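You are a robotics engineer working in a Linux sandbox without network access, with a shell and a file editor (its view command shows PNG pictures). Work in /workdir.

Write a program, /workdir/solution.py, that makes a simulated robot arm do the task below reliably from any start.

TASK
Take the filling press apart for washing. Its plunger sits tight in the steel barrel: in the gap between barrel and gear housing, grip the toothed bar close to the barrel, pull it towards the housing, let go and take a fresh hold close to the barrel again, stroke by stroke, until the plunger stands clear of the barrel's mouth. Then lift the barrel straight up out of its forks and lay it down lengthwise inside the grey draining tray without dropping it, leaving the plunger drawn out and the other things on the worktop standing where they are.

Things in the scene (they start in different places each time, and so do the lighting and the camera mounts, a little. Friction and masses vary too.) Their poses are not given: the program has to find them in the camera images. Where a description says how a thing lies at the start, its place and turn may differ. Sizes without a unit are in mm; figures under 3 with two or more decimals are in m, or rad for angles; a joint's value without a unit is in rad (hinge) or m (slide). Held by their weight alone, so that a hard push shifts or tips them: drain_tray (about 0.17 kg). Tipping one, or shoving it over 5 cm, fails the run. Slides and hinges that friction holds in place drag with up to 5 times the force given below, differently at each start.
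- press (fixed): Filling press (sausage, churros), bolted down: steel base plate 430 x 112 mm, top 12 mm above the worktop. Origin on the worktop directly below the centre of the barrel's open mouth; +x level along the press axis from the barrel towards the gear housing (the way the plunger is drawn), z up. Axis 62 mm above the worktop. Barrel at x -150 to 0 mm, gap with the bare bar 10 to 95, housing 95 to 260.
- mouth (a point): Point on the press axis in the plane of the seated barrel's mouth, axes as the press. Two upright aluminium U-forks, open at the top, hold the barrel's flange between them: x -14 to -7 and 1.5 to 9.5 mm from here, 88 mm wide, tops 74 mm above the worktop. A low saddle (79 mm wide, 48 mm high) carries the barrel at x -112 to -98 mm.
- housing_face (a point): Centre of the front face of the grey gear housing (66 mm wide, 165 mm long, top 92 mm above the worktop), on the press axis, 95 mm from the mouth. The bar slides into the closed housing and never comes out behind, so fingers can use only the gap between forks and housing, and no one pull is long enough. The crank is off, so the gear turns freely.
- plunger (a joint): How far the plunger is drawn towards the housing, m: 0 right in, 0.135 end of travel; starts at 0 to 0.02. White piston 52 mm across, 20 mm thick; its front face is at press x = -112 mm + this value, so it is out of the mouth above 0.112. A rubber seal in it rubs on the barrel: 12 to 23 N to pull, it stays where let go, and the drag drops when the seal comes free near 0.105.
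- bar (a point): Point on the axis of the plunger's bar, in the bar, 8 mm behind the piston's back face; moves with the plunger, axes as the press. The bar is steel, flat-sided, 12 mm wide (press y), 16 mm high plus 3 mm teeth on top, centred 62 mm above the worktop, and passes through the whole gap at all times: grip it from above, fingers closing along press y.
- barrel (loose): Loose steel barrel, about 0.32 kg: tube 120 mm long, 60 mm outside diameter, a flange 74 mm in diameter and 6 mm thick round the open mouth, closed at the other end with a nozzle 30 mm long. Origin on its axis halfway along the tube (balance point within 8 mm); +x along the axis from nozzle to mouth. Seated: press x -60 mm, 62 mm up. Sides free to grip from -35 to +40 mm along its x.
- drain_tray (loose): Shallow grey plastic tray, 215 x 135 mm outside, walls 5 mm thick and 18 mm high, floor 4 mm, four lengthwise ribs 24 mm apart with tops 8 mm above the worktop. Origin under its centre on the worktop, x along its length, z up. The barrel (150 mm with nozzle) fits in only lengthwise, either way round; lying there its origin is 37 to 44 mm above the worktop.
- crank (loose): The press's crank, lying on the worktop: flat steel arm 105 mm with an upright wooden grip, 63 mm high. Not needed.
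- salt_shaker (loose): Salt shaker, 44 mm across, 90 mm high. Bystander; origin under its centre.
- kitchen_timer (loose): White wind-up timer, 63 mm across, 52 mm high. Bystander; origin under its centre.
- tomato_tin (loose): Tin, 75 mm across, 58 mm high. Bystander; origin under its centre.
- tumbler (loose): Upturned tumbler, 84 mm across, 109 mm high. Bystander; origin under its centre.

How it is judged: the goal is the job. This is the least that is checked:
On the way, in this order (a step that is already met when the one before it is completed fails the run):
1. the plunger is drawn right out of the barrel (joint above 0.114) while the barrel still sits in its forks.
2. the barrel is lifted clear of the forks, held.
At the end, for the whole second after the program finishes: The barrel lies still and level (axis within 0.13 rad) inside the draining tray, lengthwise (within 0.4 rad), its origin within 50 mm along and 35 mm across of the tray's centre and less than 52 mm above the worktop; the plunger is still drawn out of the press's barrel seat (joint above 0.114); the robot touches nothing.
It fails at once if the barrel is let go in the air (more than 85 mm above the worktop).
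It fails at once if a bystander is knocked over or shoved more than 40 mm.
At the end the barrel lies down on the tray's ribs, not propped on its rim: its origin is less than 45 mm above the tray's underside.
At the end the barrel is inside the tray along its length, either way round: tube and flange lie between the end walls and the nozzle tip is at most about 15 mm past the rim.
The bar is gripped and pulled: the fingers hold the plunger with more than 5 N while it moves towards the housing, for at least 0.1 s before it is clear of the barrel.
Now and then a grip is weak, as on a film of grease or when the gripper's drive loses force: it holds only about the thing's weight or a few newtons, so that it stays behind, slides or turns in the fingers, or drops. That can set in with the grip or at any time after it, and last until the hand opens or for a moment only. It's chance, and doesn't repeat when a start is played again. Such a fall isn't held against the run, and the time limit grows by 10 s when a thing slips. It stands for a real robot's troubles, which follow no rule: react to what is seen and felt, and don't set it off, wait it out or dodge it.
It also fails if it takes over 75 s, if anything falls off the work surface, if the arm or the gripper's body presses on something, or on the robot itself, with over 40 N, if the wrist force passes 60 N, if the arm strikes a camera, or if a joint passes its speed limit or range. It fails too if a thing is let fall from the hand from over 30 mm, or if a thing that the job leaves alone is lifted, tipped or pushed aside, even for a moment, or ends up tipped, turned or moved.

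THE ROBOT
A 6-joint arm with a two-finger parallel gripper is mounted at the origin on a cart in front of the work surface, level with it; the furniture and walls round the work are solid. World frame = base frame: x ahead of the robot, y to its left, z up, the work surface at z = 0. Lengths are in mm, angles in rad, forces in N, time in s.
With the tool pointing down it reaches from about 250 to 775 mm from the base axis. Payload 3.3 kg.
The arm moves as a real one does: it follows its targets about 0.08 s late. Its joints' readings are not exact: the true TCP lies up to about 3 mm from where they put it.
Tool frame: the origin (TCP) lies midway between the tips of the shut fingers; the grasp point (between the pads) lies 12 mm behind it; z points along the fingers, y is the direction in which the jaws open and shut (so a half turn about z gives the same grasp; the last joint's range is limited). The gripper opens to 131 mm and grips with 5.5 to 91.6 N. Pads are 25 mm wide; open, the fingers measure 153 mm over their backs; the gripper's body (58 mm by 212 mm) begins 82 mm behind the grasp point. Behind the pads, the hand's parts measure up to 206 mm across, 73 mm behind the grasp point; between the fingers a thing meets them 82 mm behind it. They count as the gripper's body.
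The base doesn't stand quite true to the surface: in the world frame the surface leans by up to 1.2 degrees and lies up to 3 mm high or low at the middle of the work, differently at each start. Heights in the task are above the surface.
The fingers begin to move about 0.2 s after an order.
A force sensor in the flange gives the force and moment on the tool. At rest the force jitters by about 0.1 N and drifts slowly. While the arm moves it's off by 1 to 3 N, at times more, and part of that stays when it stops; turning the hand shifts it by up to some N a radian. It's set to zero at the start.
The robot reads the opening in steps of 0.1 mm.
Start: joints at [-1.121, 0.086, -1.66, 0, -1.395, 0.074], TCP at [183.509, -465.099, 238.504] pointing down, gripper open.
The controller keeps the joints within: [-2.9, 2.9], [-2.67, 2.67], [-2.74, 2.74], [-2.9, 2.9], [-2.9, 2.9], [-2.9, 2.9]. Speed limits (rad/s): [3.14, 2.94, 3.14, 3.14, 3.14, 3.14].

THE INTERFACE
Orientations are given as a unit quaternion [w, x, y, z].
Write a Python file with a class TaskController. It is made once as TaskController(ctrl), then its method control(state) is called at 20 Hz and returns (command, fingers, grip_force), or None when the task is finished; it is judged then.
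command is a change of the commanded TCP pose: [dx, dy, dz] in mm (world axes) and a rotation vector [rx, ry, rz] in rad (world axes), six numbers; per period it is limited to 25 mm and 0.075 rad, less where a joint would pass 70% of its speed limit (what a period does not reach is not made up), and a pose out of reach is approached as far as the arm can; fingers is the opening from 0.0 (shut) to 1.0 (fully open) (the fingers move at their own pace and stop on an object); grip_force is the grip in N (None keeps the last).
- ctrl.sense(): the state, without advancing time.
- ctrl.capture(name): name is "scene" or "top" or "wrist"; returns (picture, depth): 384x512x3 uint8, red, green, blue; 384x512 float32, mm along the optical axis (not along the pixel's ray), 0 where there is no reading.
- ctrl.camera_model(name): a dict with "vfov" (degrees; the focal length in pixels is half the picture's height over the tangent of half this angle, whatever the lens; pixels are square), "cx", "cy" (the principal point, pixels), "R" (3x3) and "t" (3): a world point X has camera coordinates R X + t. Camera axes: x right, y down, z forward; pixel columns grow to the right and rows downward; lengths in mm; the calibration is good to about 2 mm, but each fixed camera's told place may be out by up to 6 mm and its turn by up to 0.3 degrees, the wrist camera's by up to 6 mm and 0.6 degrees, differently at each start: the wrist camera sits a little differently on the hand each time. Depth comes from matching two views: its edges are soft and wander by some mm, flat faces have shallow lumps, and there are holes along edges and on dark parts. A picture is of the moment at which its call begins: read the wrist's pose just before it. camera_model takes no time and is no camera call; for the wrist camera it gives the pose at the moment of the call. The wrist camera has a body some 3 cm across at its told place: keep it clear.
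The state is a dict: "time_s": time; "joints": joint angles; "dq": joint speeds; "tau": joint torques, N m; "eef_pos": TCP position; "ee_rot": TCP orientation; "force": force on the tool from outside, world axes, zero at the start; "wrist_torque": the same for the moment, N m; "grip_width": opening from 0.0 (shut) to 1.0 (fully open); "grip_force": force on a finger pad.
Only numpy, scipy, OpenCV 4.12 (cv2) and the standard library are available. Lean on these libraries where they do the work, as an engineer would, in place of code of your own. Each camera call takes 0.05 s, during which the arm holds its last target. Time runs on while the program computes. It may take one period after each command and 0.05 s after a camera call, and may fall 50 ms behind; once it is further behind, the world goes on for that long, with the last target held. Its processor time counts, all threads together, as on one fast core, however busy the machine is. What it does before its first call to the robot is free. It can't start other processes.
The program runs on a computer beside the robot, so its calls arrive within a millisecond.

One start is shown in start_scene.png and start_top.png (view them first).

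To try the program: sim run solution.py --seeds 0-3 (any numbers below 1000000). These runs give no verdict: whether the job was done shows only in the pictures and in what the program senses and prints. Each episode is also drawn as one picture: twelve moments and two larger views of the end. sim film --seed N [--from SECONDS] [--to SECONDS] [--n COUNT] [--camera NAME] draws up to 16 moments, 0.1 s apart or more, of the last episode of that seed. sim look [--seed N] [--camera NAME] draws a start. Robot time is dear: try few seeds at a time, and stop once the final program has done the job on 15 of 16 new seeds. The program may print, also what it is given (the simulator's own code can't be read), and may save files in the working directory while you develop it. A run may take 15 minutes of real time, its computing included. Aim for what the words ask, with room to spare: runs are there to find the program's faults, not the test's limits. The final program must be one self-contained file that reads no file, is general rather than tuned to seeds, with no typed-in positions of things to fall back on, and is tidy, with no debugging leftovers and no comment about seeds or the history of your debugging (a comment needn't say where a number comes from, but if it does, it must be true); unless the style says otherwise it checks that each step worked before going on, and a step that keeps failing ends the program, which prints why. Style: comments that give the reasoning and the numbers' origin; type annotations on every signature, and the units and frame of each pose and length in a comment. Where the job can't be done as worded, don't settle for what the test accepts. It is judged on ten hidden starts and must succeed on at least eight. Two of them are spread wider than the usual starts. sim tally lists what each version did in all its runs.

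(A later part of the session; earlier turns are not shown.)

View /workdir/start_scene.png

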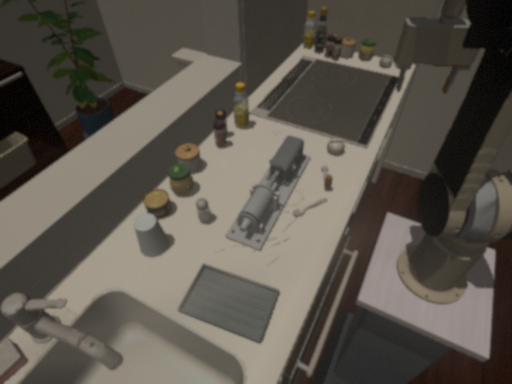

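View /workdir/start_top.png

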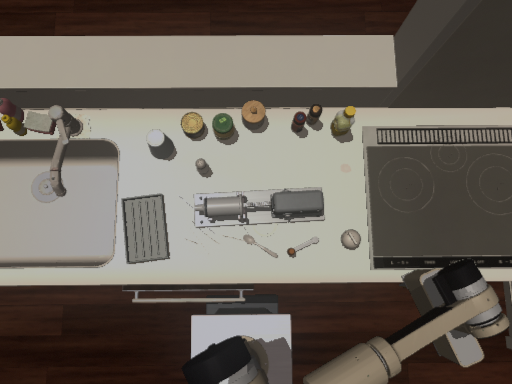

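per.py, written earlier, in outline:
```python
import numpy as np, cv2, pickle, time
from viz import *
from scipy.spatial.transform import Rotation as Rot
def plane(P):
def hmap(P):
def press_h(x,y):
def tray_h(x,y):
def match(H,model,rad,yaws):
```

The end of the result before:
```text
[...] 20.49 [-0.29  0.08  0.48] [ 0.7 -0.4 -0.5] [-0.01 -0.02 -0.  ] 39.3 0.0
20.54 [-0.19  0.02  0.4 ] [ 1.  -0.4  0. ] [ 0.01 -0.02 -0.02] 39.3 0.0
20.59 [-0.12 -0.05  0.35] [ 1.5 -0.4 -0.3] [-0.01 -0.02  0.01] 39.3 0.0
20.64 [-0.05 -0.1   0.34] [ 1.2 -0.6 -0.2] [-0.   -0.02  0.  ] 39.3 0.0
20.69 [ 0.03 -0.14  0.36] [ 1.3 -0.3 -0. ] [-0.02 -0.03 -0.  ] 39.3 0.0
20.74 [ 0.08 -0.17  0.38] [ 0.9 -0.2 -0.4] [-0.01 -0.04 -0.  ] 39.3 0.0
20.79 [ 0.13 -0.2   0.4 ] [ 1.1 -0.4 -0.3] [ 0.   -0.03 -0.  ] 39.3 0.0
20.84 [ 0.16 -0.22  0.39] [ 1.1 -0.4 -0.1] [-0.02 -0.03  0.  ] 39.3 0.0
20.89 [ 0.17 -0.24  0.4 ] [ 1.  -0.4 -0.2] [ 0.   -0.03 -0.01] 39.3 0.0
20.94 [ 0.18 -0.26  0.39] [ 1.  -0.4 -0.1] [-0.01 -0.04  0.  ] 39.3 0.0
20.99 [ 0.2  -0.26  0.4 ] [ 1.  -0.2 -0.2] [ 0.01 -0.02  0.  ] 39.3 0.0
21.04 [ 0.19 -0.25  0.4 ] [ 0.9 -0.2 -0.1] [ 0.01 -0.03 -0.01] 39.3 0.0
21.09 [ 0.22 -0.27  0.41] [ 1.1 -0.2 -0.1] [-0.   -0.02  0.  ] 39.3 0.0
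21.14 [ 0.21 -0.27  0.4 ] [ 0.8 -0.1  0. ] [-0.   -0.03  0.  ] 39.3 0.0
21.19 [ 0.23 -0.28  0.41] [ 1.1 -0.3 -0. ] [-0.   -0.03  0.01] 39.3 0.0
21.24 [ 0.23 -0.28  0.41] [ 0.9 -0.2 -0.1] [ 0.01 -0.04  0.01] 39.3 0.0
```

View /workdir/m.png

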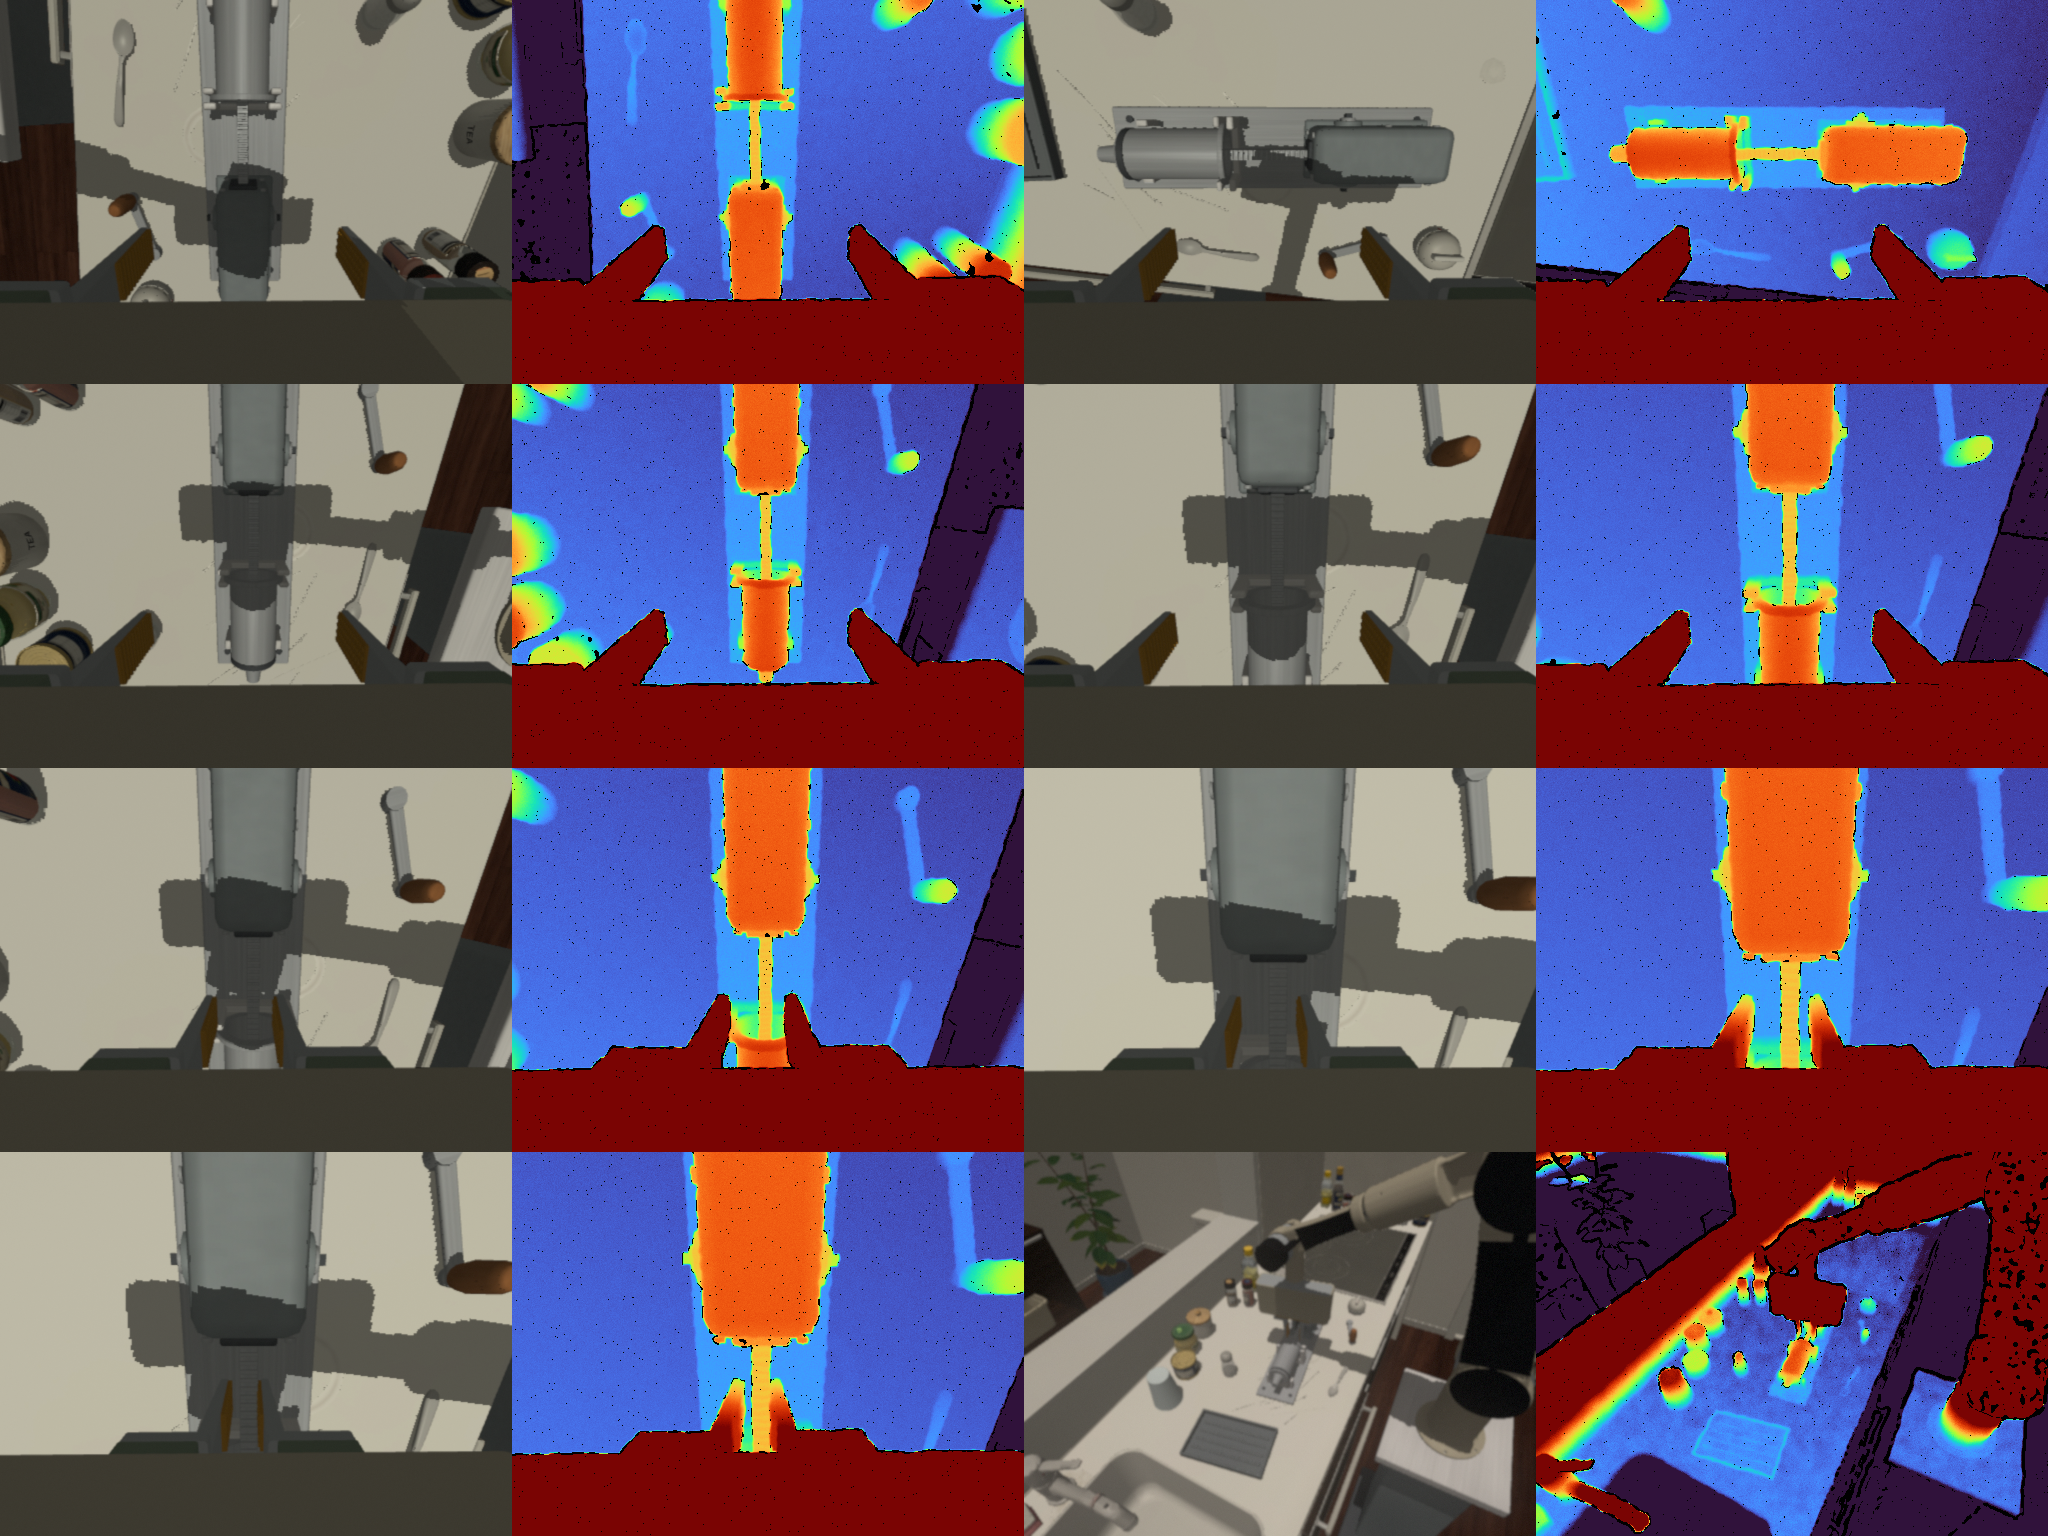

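```bash
cd /workdir; cat > a.py <<'E'
from per import *
D=pickle.load(open('w/d0.pkl','rb'))
c,p,t=D['coarse'];w=p[3]
def col(H,lo,hi): 
    im=cv2.applyColorMap(np.clip((H-lo)/(hi-lo)*255,0,255).astype(np.uint8),cv2.COLORMAP_TURBO);return im
def scat(a,b,v,ar,br,k,lo,hi):
    im=np.zeros((int((br[1]-br[0])*k),int((ar[1]-ar[0])*k),3),np.uint8)
    for g in range(-400,400,10):
        cc=(110,110,110) if g%50==0 else (45,45,45)
        cv2.line(im,(int((g-ar[0])*k),0),(int((g-ar[0])*k),9999),cc);cv2.line(im,(0,int((br[1]-g)*k)),(9999,int((br[1]-g)*k)),cc)
    C=col(v[:,None],lo,hi)[:,0]
    for i in np.argsort(v):
        x,y=int((a[i]-ar[0])*k),int((br[1]-b[i])*k)
        if 0<=x<im.shape[1] and 0<=y<im.shape[0]: im[y:y+2,x:x+2]=C[i]
    return im
if __name__=='__main__':
  ims=[]
  for n in('v0','v1','v2'):
    P=cloud(D[n])[D[n]['d']>0];cc=plane(P);print(cc[:2],cc@[480,0,1]);P[:,2]-=P[:,:2]@cc[:2]+cc[2]
    Q=Rot.from_euler('z',-w).apply(P-[p[1],p[2],0]);Q=Q[(abs(Q[:,1])<70)&(Q[:,2]<120)]
    ims.append(scat(Q[:,0],Q[:,1],Q[:,2],(-180,280),(-70,70),3.5,0,105))
    if n!='v0':
      Q=Q[abs(Q[:,1]-np.median(Q[(Q[:,2]>65)&(abs(Q[:,0]-50)<25),1]))<12]
      ims.append(scat(Q[:,0],Q[:,2],Q[:,1],(-180,280),(0,110),3.5,-20,20))
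  cv2.imwrite('m.png',np.vstack(ims))
  ims=[]
  for n in('v2','v4'):
    S=D[n];P=cloud(S)[S['d']>0];Q=Rot.from_quat(np.roll(S['st']['ee_rot'],-1)).inv().apply(P-S['st']['eef_pos']);Q=Q[(Q[:,2]<15)]
    ims.append(np.hstack([scat(Q[:,1],-Q[:,2],Q[:,0],(-120,120),(-20,130),5,-20,40),scat(Q[:,0],-Q[:,2],Q[:,1],(-40,50),(-20,130),5,-100,100)]))
  cv2.imwrite('m2.png',np.vstack(ims))
E
python3 a.py
```

View /workdir/m.png

View /workdir/m2.png

View /workdir/pics/film_13_0.png

```text
[-0.00965131  0.01160342] 5.643469179430011
[-0.00627131  0.02365421] 6.0666019212590925
[0.00518449 0.01983681] 5.506556471736568
```

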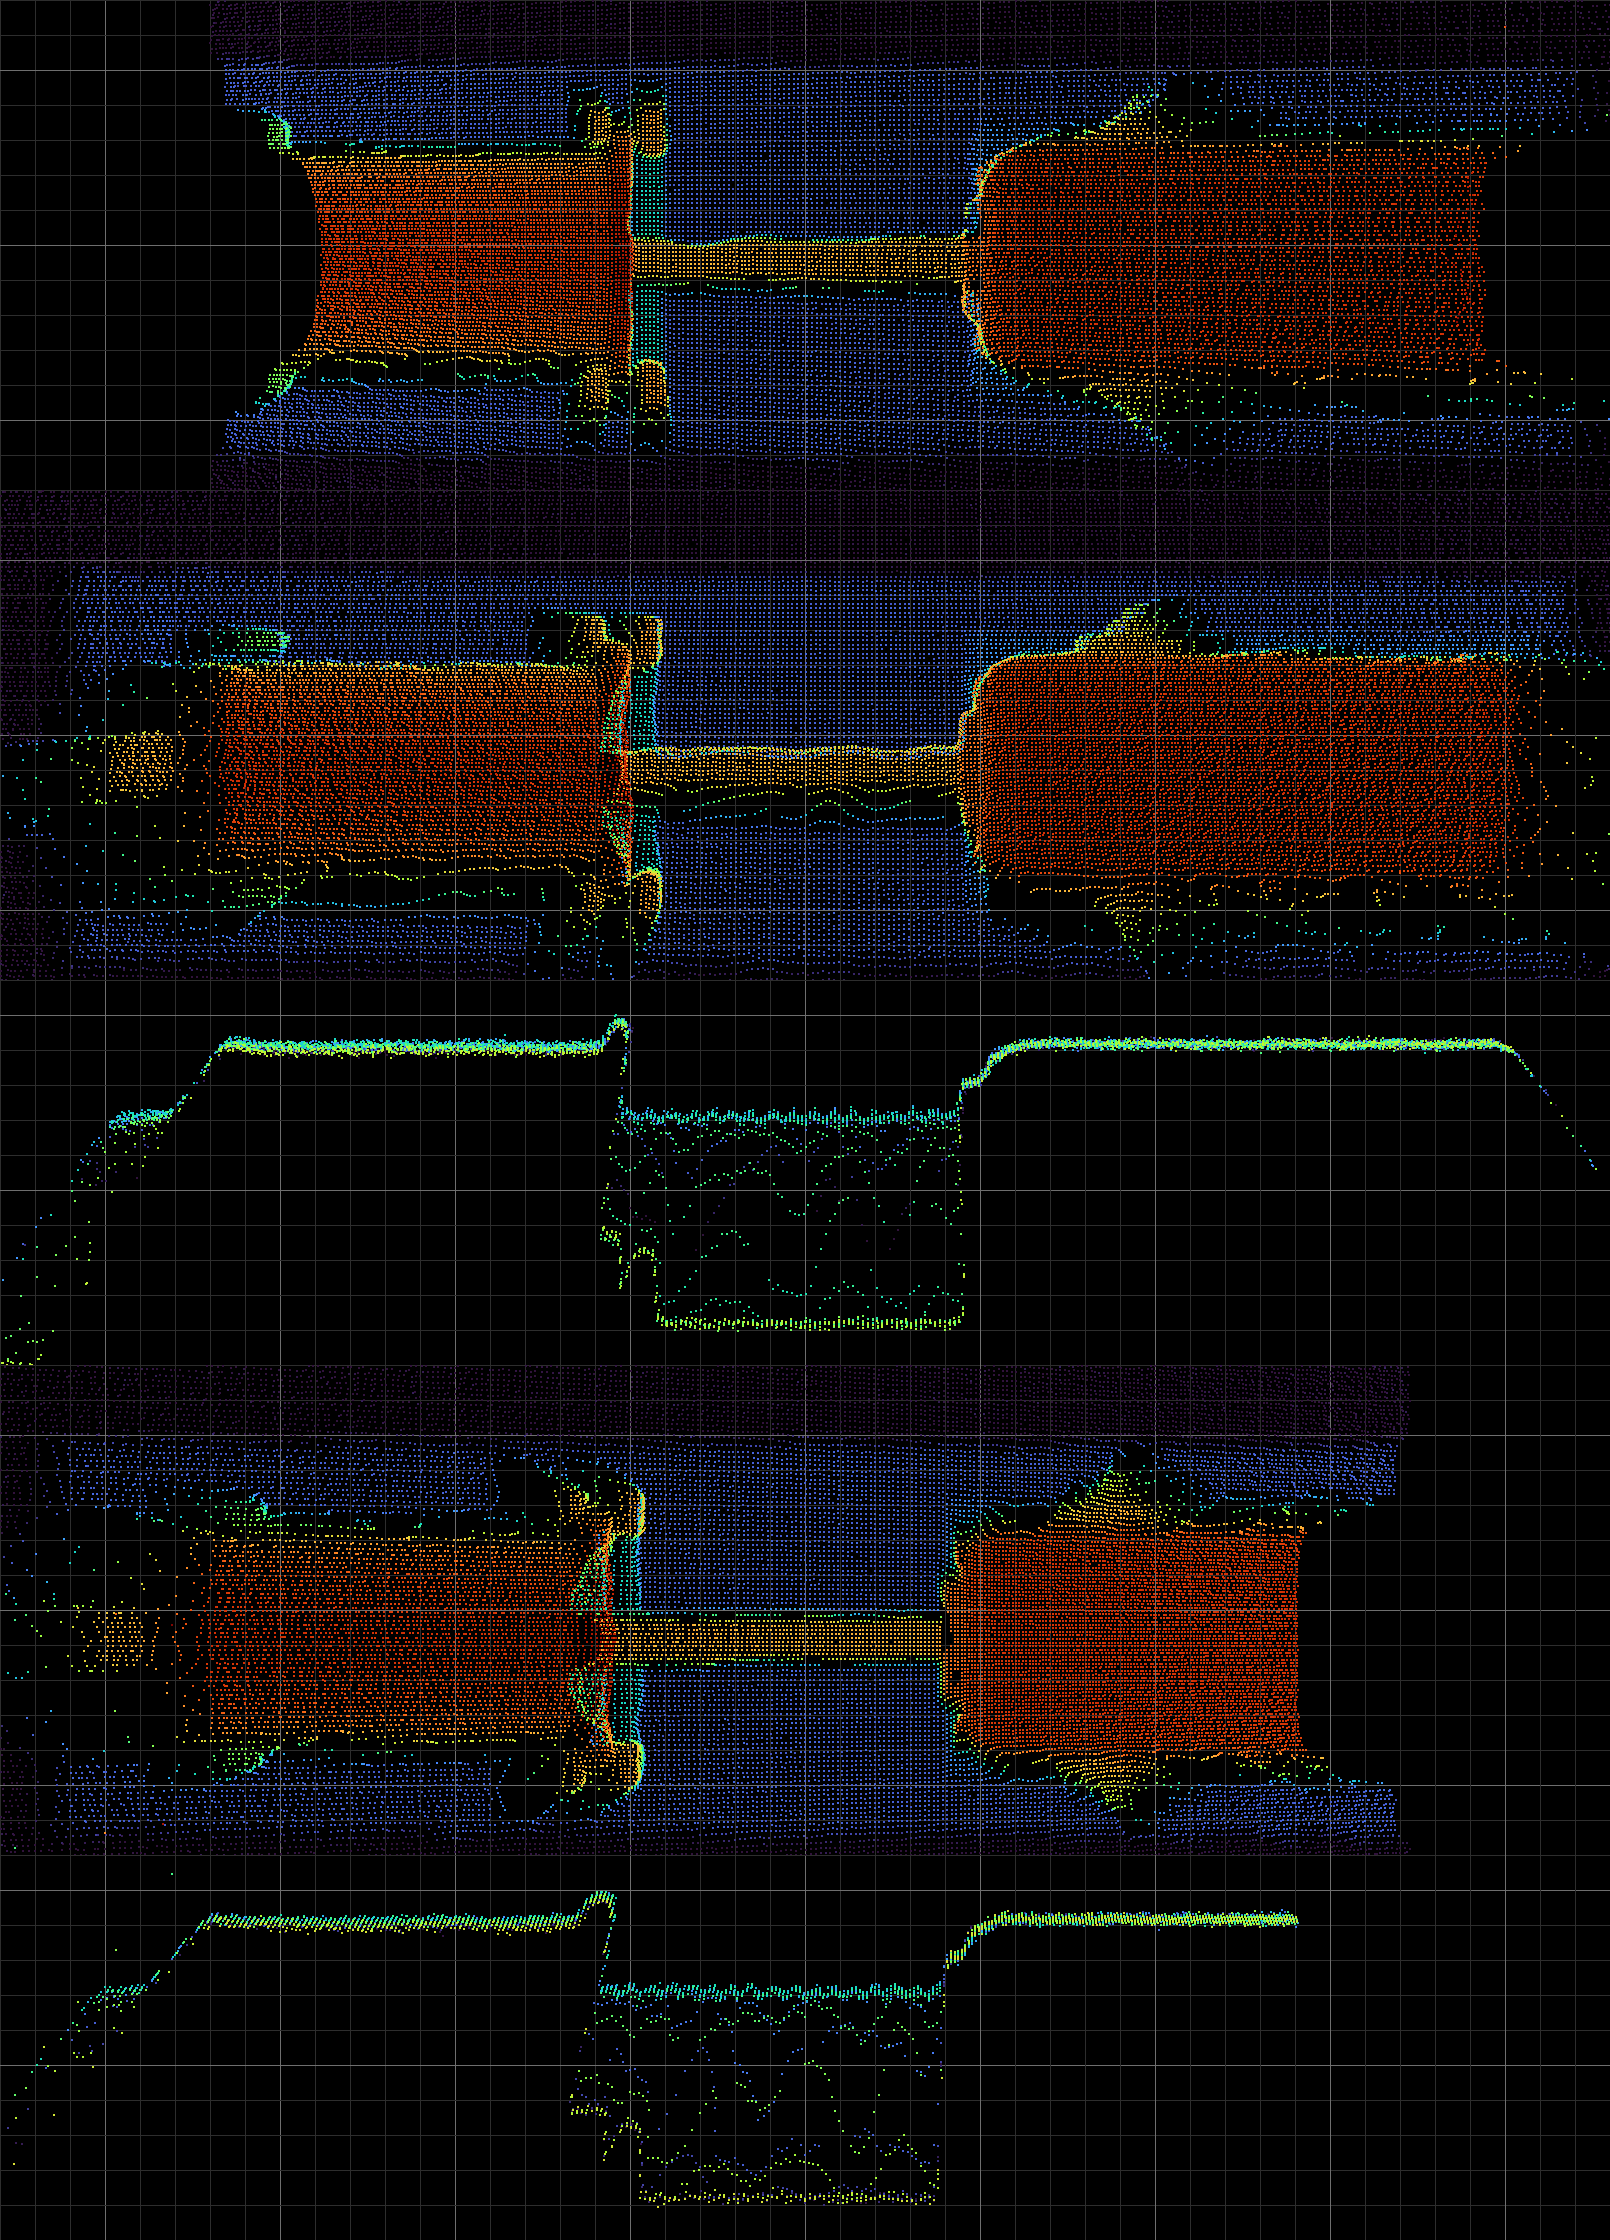

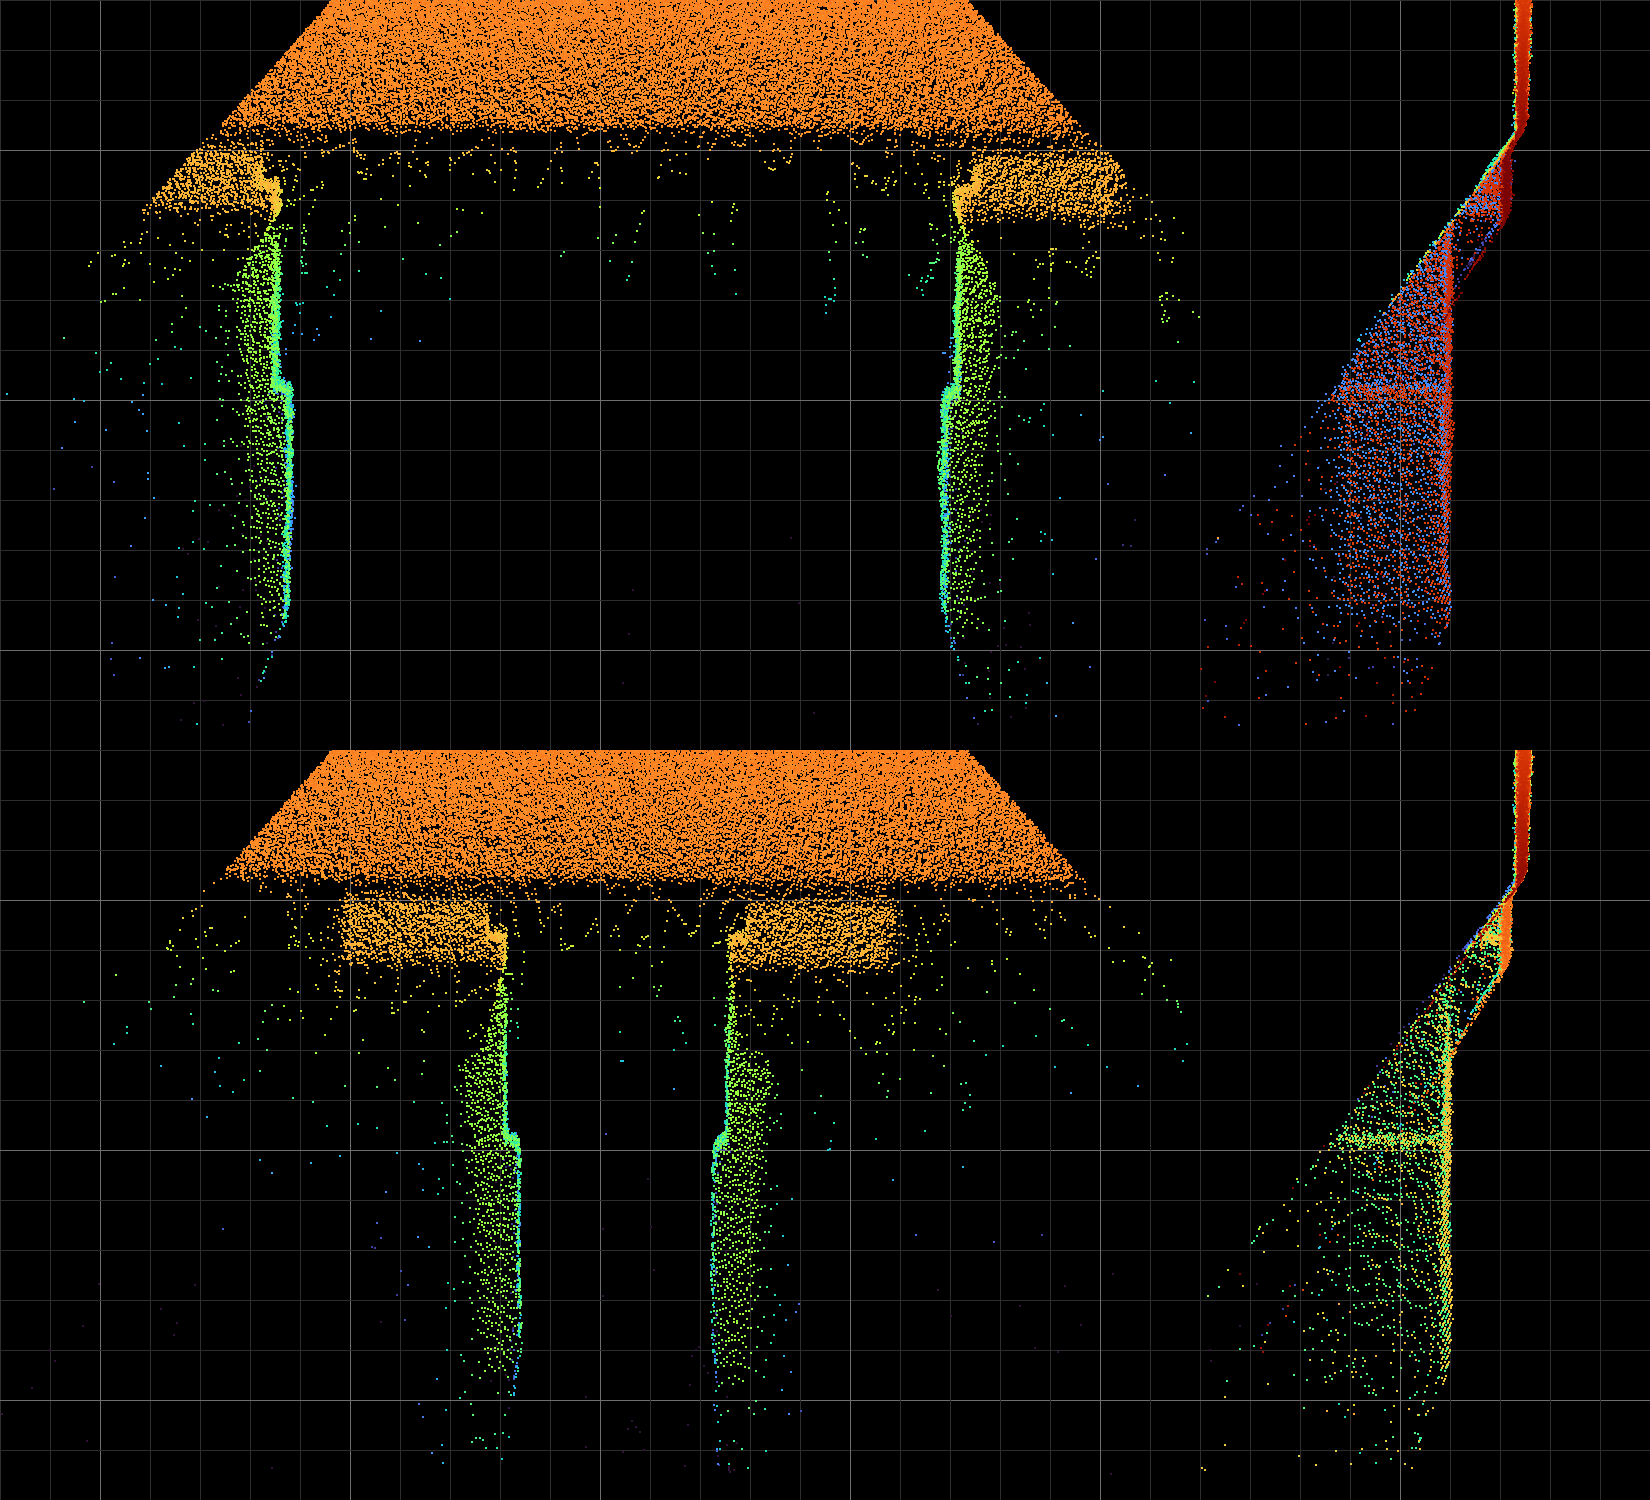

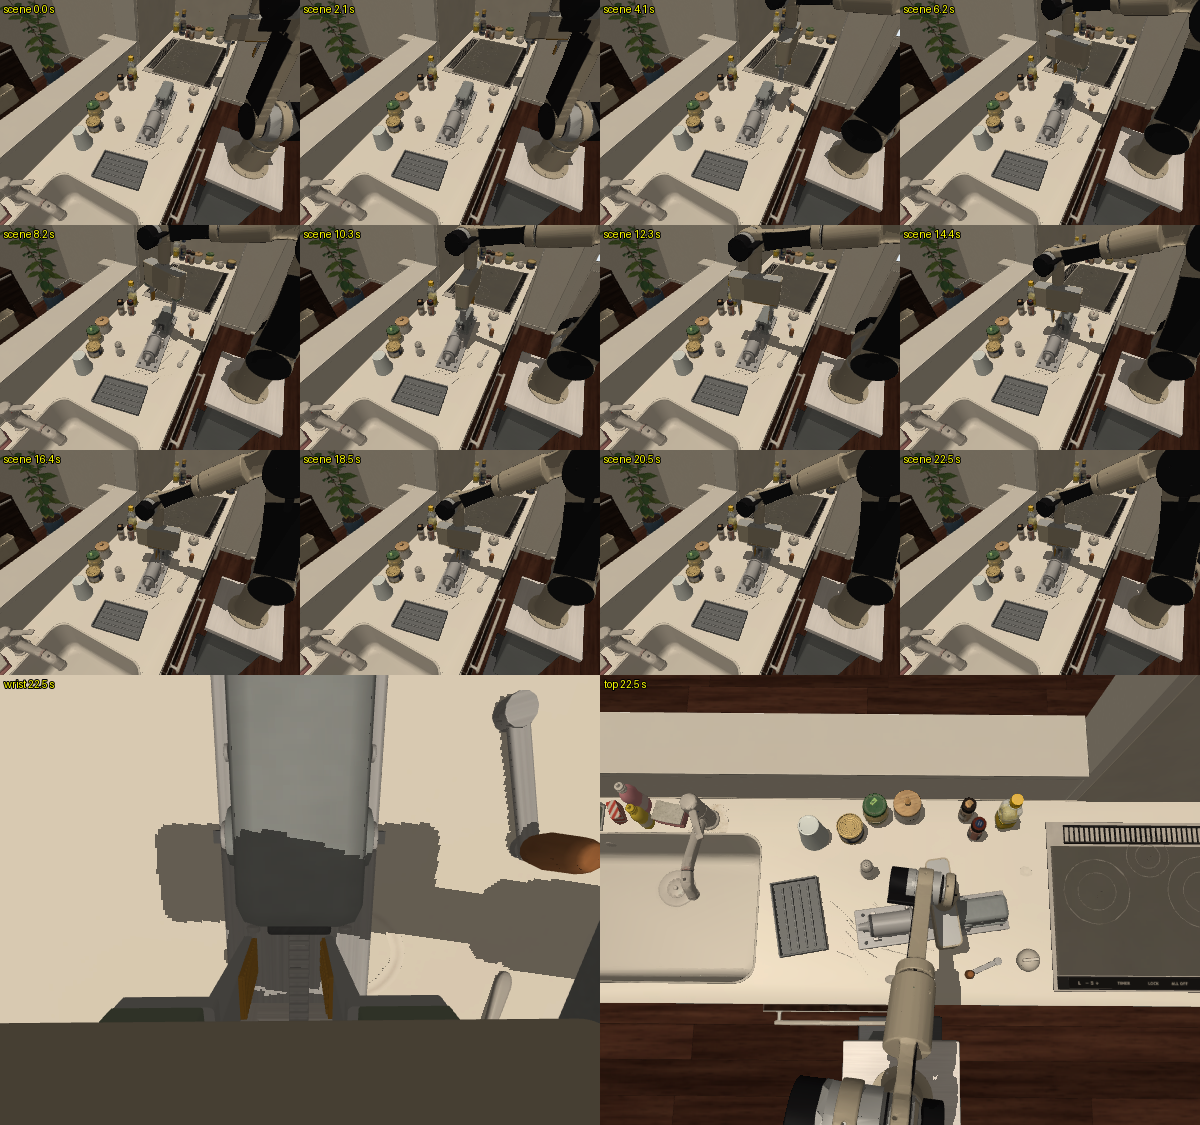

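```bash
cd /workdir; cat > b.py <<'E'
from per import *
from scipy.optimize import least_squares
def toolpts(S,lim=8):
    d=S['d'];k=np.ones((3,3));ok=(d>0)&(cv2.dilate(d,k)-cv2.erode(d,k)<lim)
    return Rot.from_quat(np.roll(S['st']['ee_rot'],-1)).inv().apply(cloud(S)[ok]-S['st']['eef_pos'])
def calib(S):
    Q=toolpts(S);Q=Q[Q[:,2]<5];h=S['st']['grip_width']*65.5
    def res(v,Q,g):
        P=Rot.from_rotvec(v[3:]).apply(Q)+v[:3]
        return np.choose(g,[P[:,0]-12.5,abs(P[:,1])-h,P[:,0]-29])
    v=np.zeros(6)
    side=Q[(Q[:,2]>-44)&(Q[:,2]<-12)]
    v[0]=12.5-np.percentile(side[:,0],90)
    s=side[side[:,0]+v[0]<8];v[1]=-(np.median(s[s[:,1]>0,1])+np.median(s[s[:,1]<0,1]))/2
    t0=v[:2].copy()
    for it in range(2):
        P=Rot.from_rotvec(v[3:]).apply(Q)+v[:3];x,y,z=P[:,0],abs(P[:,1]),-P[:,2]
        G=[(z>15)&(z<70)&(y>h+4)&(y<h+9)&(x>9),(z>12)&(z<44)&(abs(x)<8)&(abs(y-h)<3),(z>114)&(z<150)&(abs(x-29)<5)&(np.arange(len(x))%20==0)]
        q=np.vstack([Q[g] for g in G]);g=np.concatenate([np.full(k.sum(),i) for i,k in enumerate(G)])
        v=least_squares(lambda v:np.r_[res(v,q,g),v[2]],v,loss='soft_l1',f_scale=.5).x
    r=res(v,q,g)
    P=Rot.from_rotvec(v[3:]).apply(Q)+v[:3];x,y,z=P[:,0],abs(P[:,1]),-P[:,2]
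    step=np.median(z[(abs(x)<8)&(abs(y-h-1.5)<.6)&(z>42)&(z<62)])
    return v,step,t0,[(int((g==i).sum()),round(float(np.median(r[g==i])),2)) for i in range(3)]
np.set_printoptions(suppress=True,linewidth=200)
st=[]
for i in range(12):
    v,step,t0,n=calib(pickle.load(open(f'data/d{i}.pkl','rb'))['wrist']);print(v[:3].round(2),v[3:].round(4),round(step,1),t0.round(1),n);st.append(np.r_[v,step])
print(np.mean(st,0),np.std(st,0))
D=pickle.load(open('w/d0.pkl','rb'))
for n in('v0','v1','v2','v3'):
    S=D[n];v,step,t0,k=calib(S);R=Rot.from_quat(np.roll(S['st']['ee_rot'],-1))
    P=R.apply(Rot.from_rotvec(v[3:]).apply(toolpts(S))+v[:3])+S['st']['eef_pos'];c=plane(P);print(v.round(4),step,c[:2],c@[480,0,1])
E
python3 b.py
```

```text
[ 2.28 -3.03  0.  ] [-0.0083 -0.0169  0.0029] 52.5 [ 3.2 -3.3] [(627, 0.13), (882, 0.07), (1527, -0.06)]
[ 1.64  2.55 -0.  ] [ 0.0009 -0.0144  0.0022] 51.7 [2.4 2.6] [(633, 0.1), (948, -0.04), (1581, -0.05)]
[ 3.48 -2.17  0.  ] [-0.0028 -0.0187 -0.0053] 49.3 [ 4.3 -2.2] [(667, 0.07), (931, 0.04), (1417, -0.04)]
[-0.95 -1.47  0.  ] [-0.0013 -0.0144 -0.0007] 52.3 [-0.  -1.5] [(577, 0.12), (964, 0.13), (1754, -0.05)]
[-1.47 -1.17 -0.  ] [-0.0087 -0.011   0.0053] 45.3 [-0.8 -1.4] [(662, 0.1), (899, 0.09), (1837, -0.05)]
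[-4.92 -2.86 -0.  ] [ 0.0011 -0.0149 -0.0051] 47.4 [-4.1 -2.9] [(590, 0.11), (991, 0.17), (2021, -0.06)]
[-0.41 -3.02 -0.  ] [-0.0029 -0.0144  0.0021] 54.0 [ 0.4 -3.1] [(627, 0.14), (931, 0.07), (1723, -0.05)]
[-0.24  0.43 -0.  ] [-0.0052 -0.0108  0.0063] 51.7 [0.4 0.2] [(623, 0.12), (915, 0.05), (1736, -0.05)]
[0.7  0.72 0.  ] [ 0.0012 -0.0162 -0.006 ] 51.2 [1.8 0.7] [(693, 0.18), (907, 0.19), (1614, -0.06)]
[-1.35 -3.81  0.  ] [ 0.0014 -0.0248  0.0005] 51.0 [-0.2 -3.8] [(666, 0.1), (919, 0.19), (1665, -0.04)]
[2.69 2.95 0.  ] [-0.015  -0.0175  0.0017] 47.4 [3.6 2.4] [(740, 0.1), (872, 0.17), (1489, -0.05)]
[ 4.23 -3.71 -0.  ] [ 0.0117 -0.0141 -0.0011] 48.0 [ 5.  -3.4] [(736, 0.08), (920, 0.25), (1406, -0.04)]
[ 0.47264015 -1.21572074  0.         -0.00233023 -0.0156759   0.00024181 50.14642779] [2.45302957 2.25729526 0.         0.00641239 0.00354194 0.00386967 2.50588122]
[ 2.4021 -2.9681  0.     -0.0113 -0.0162  0.0024] 52.778493888782464 [ 0.0037814  -0.00268911] 3.632358341411366
[ 2.3063 -2.8835 -0.     -0.0109 -0.0167  0.0023] 52.59945659789766 [-0.02126575  0.01059778] 4.30650146116947
[ 2.3207 -2.878  -0.     -0.0112 -0.0167  0.0028] 52.57206479465473 [-0.0081305   0.03470888] 5.9444667044498365
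[ 2.4727 -2.9184 -0.     -0.011  -0.0156  0.0024] 52.67159822939024 [-0.00780341  0.03341301] 5.9335257511710395
```

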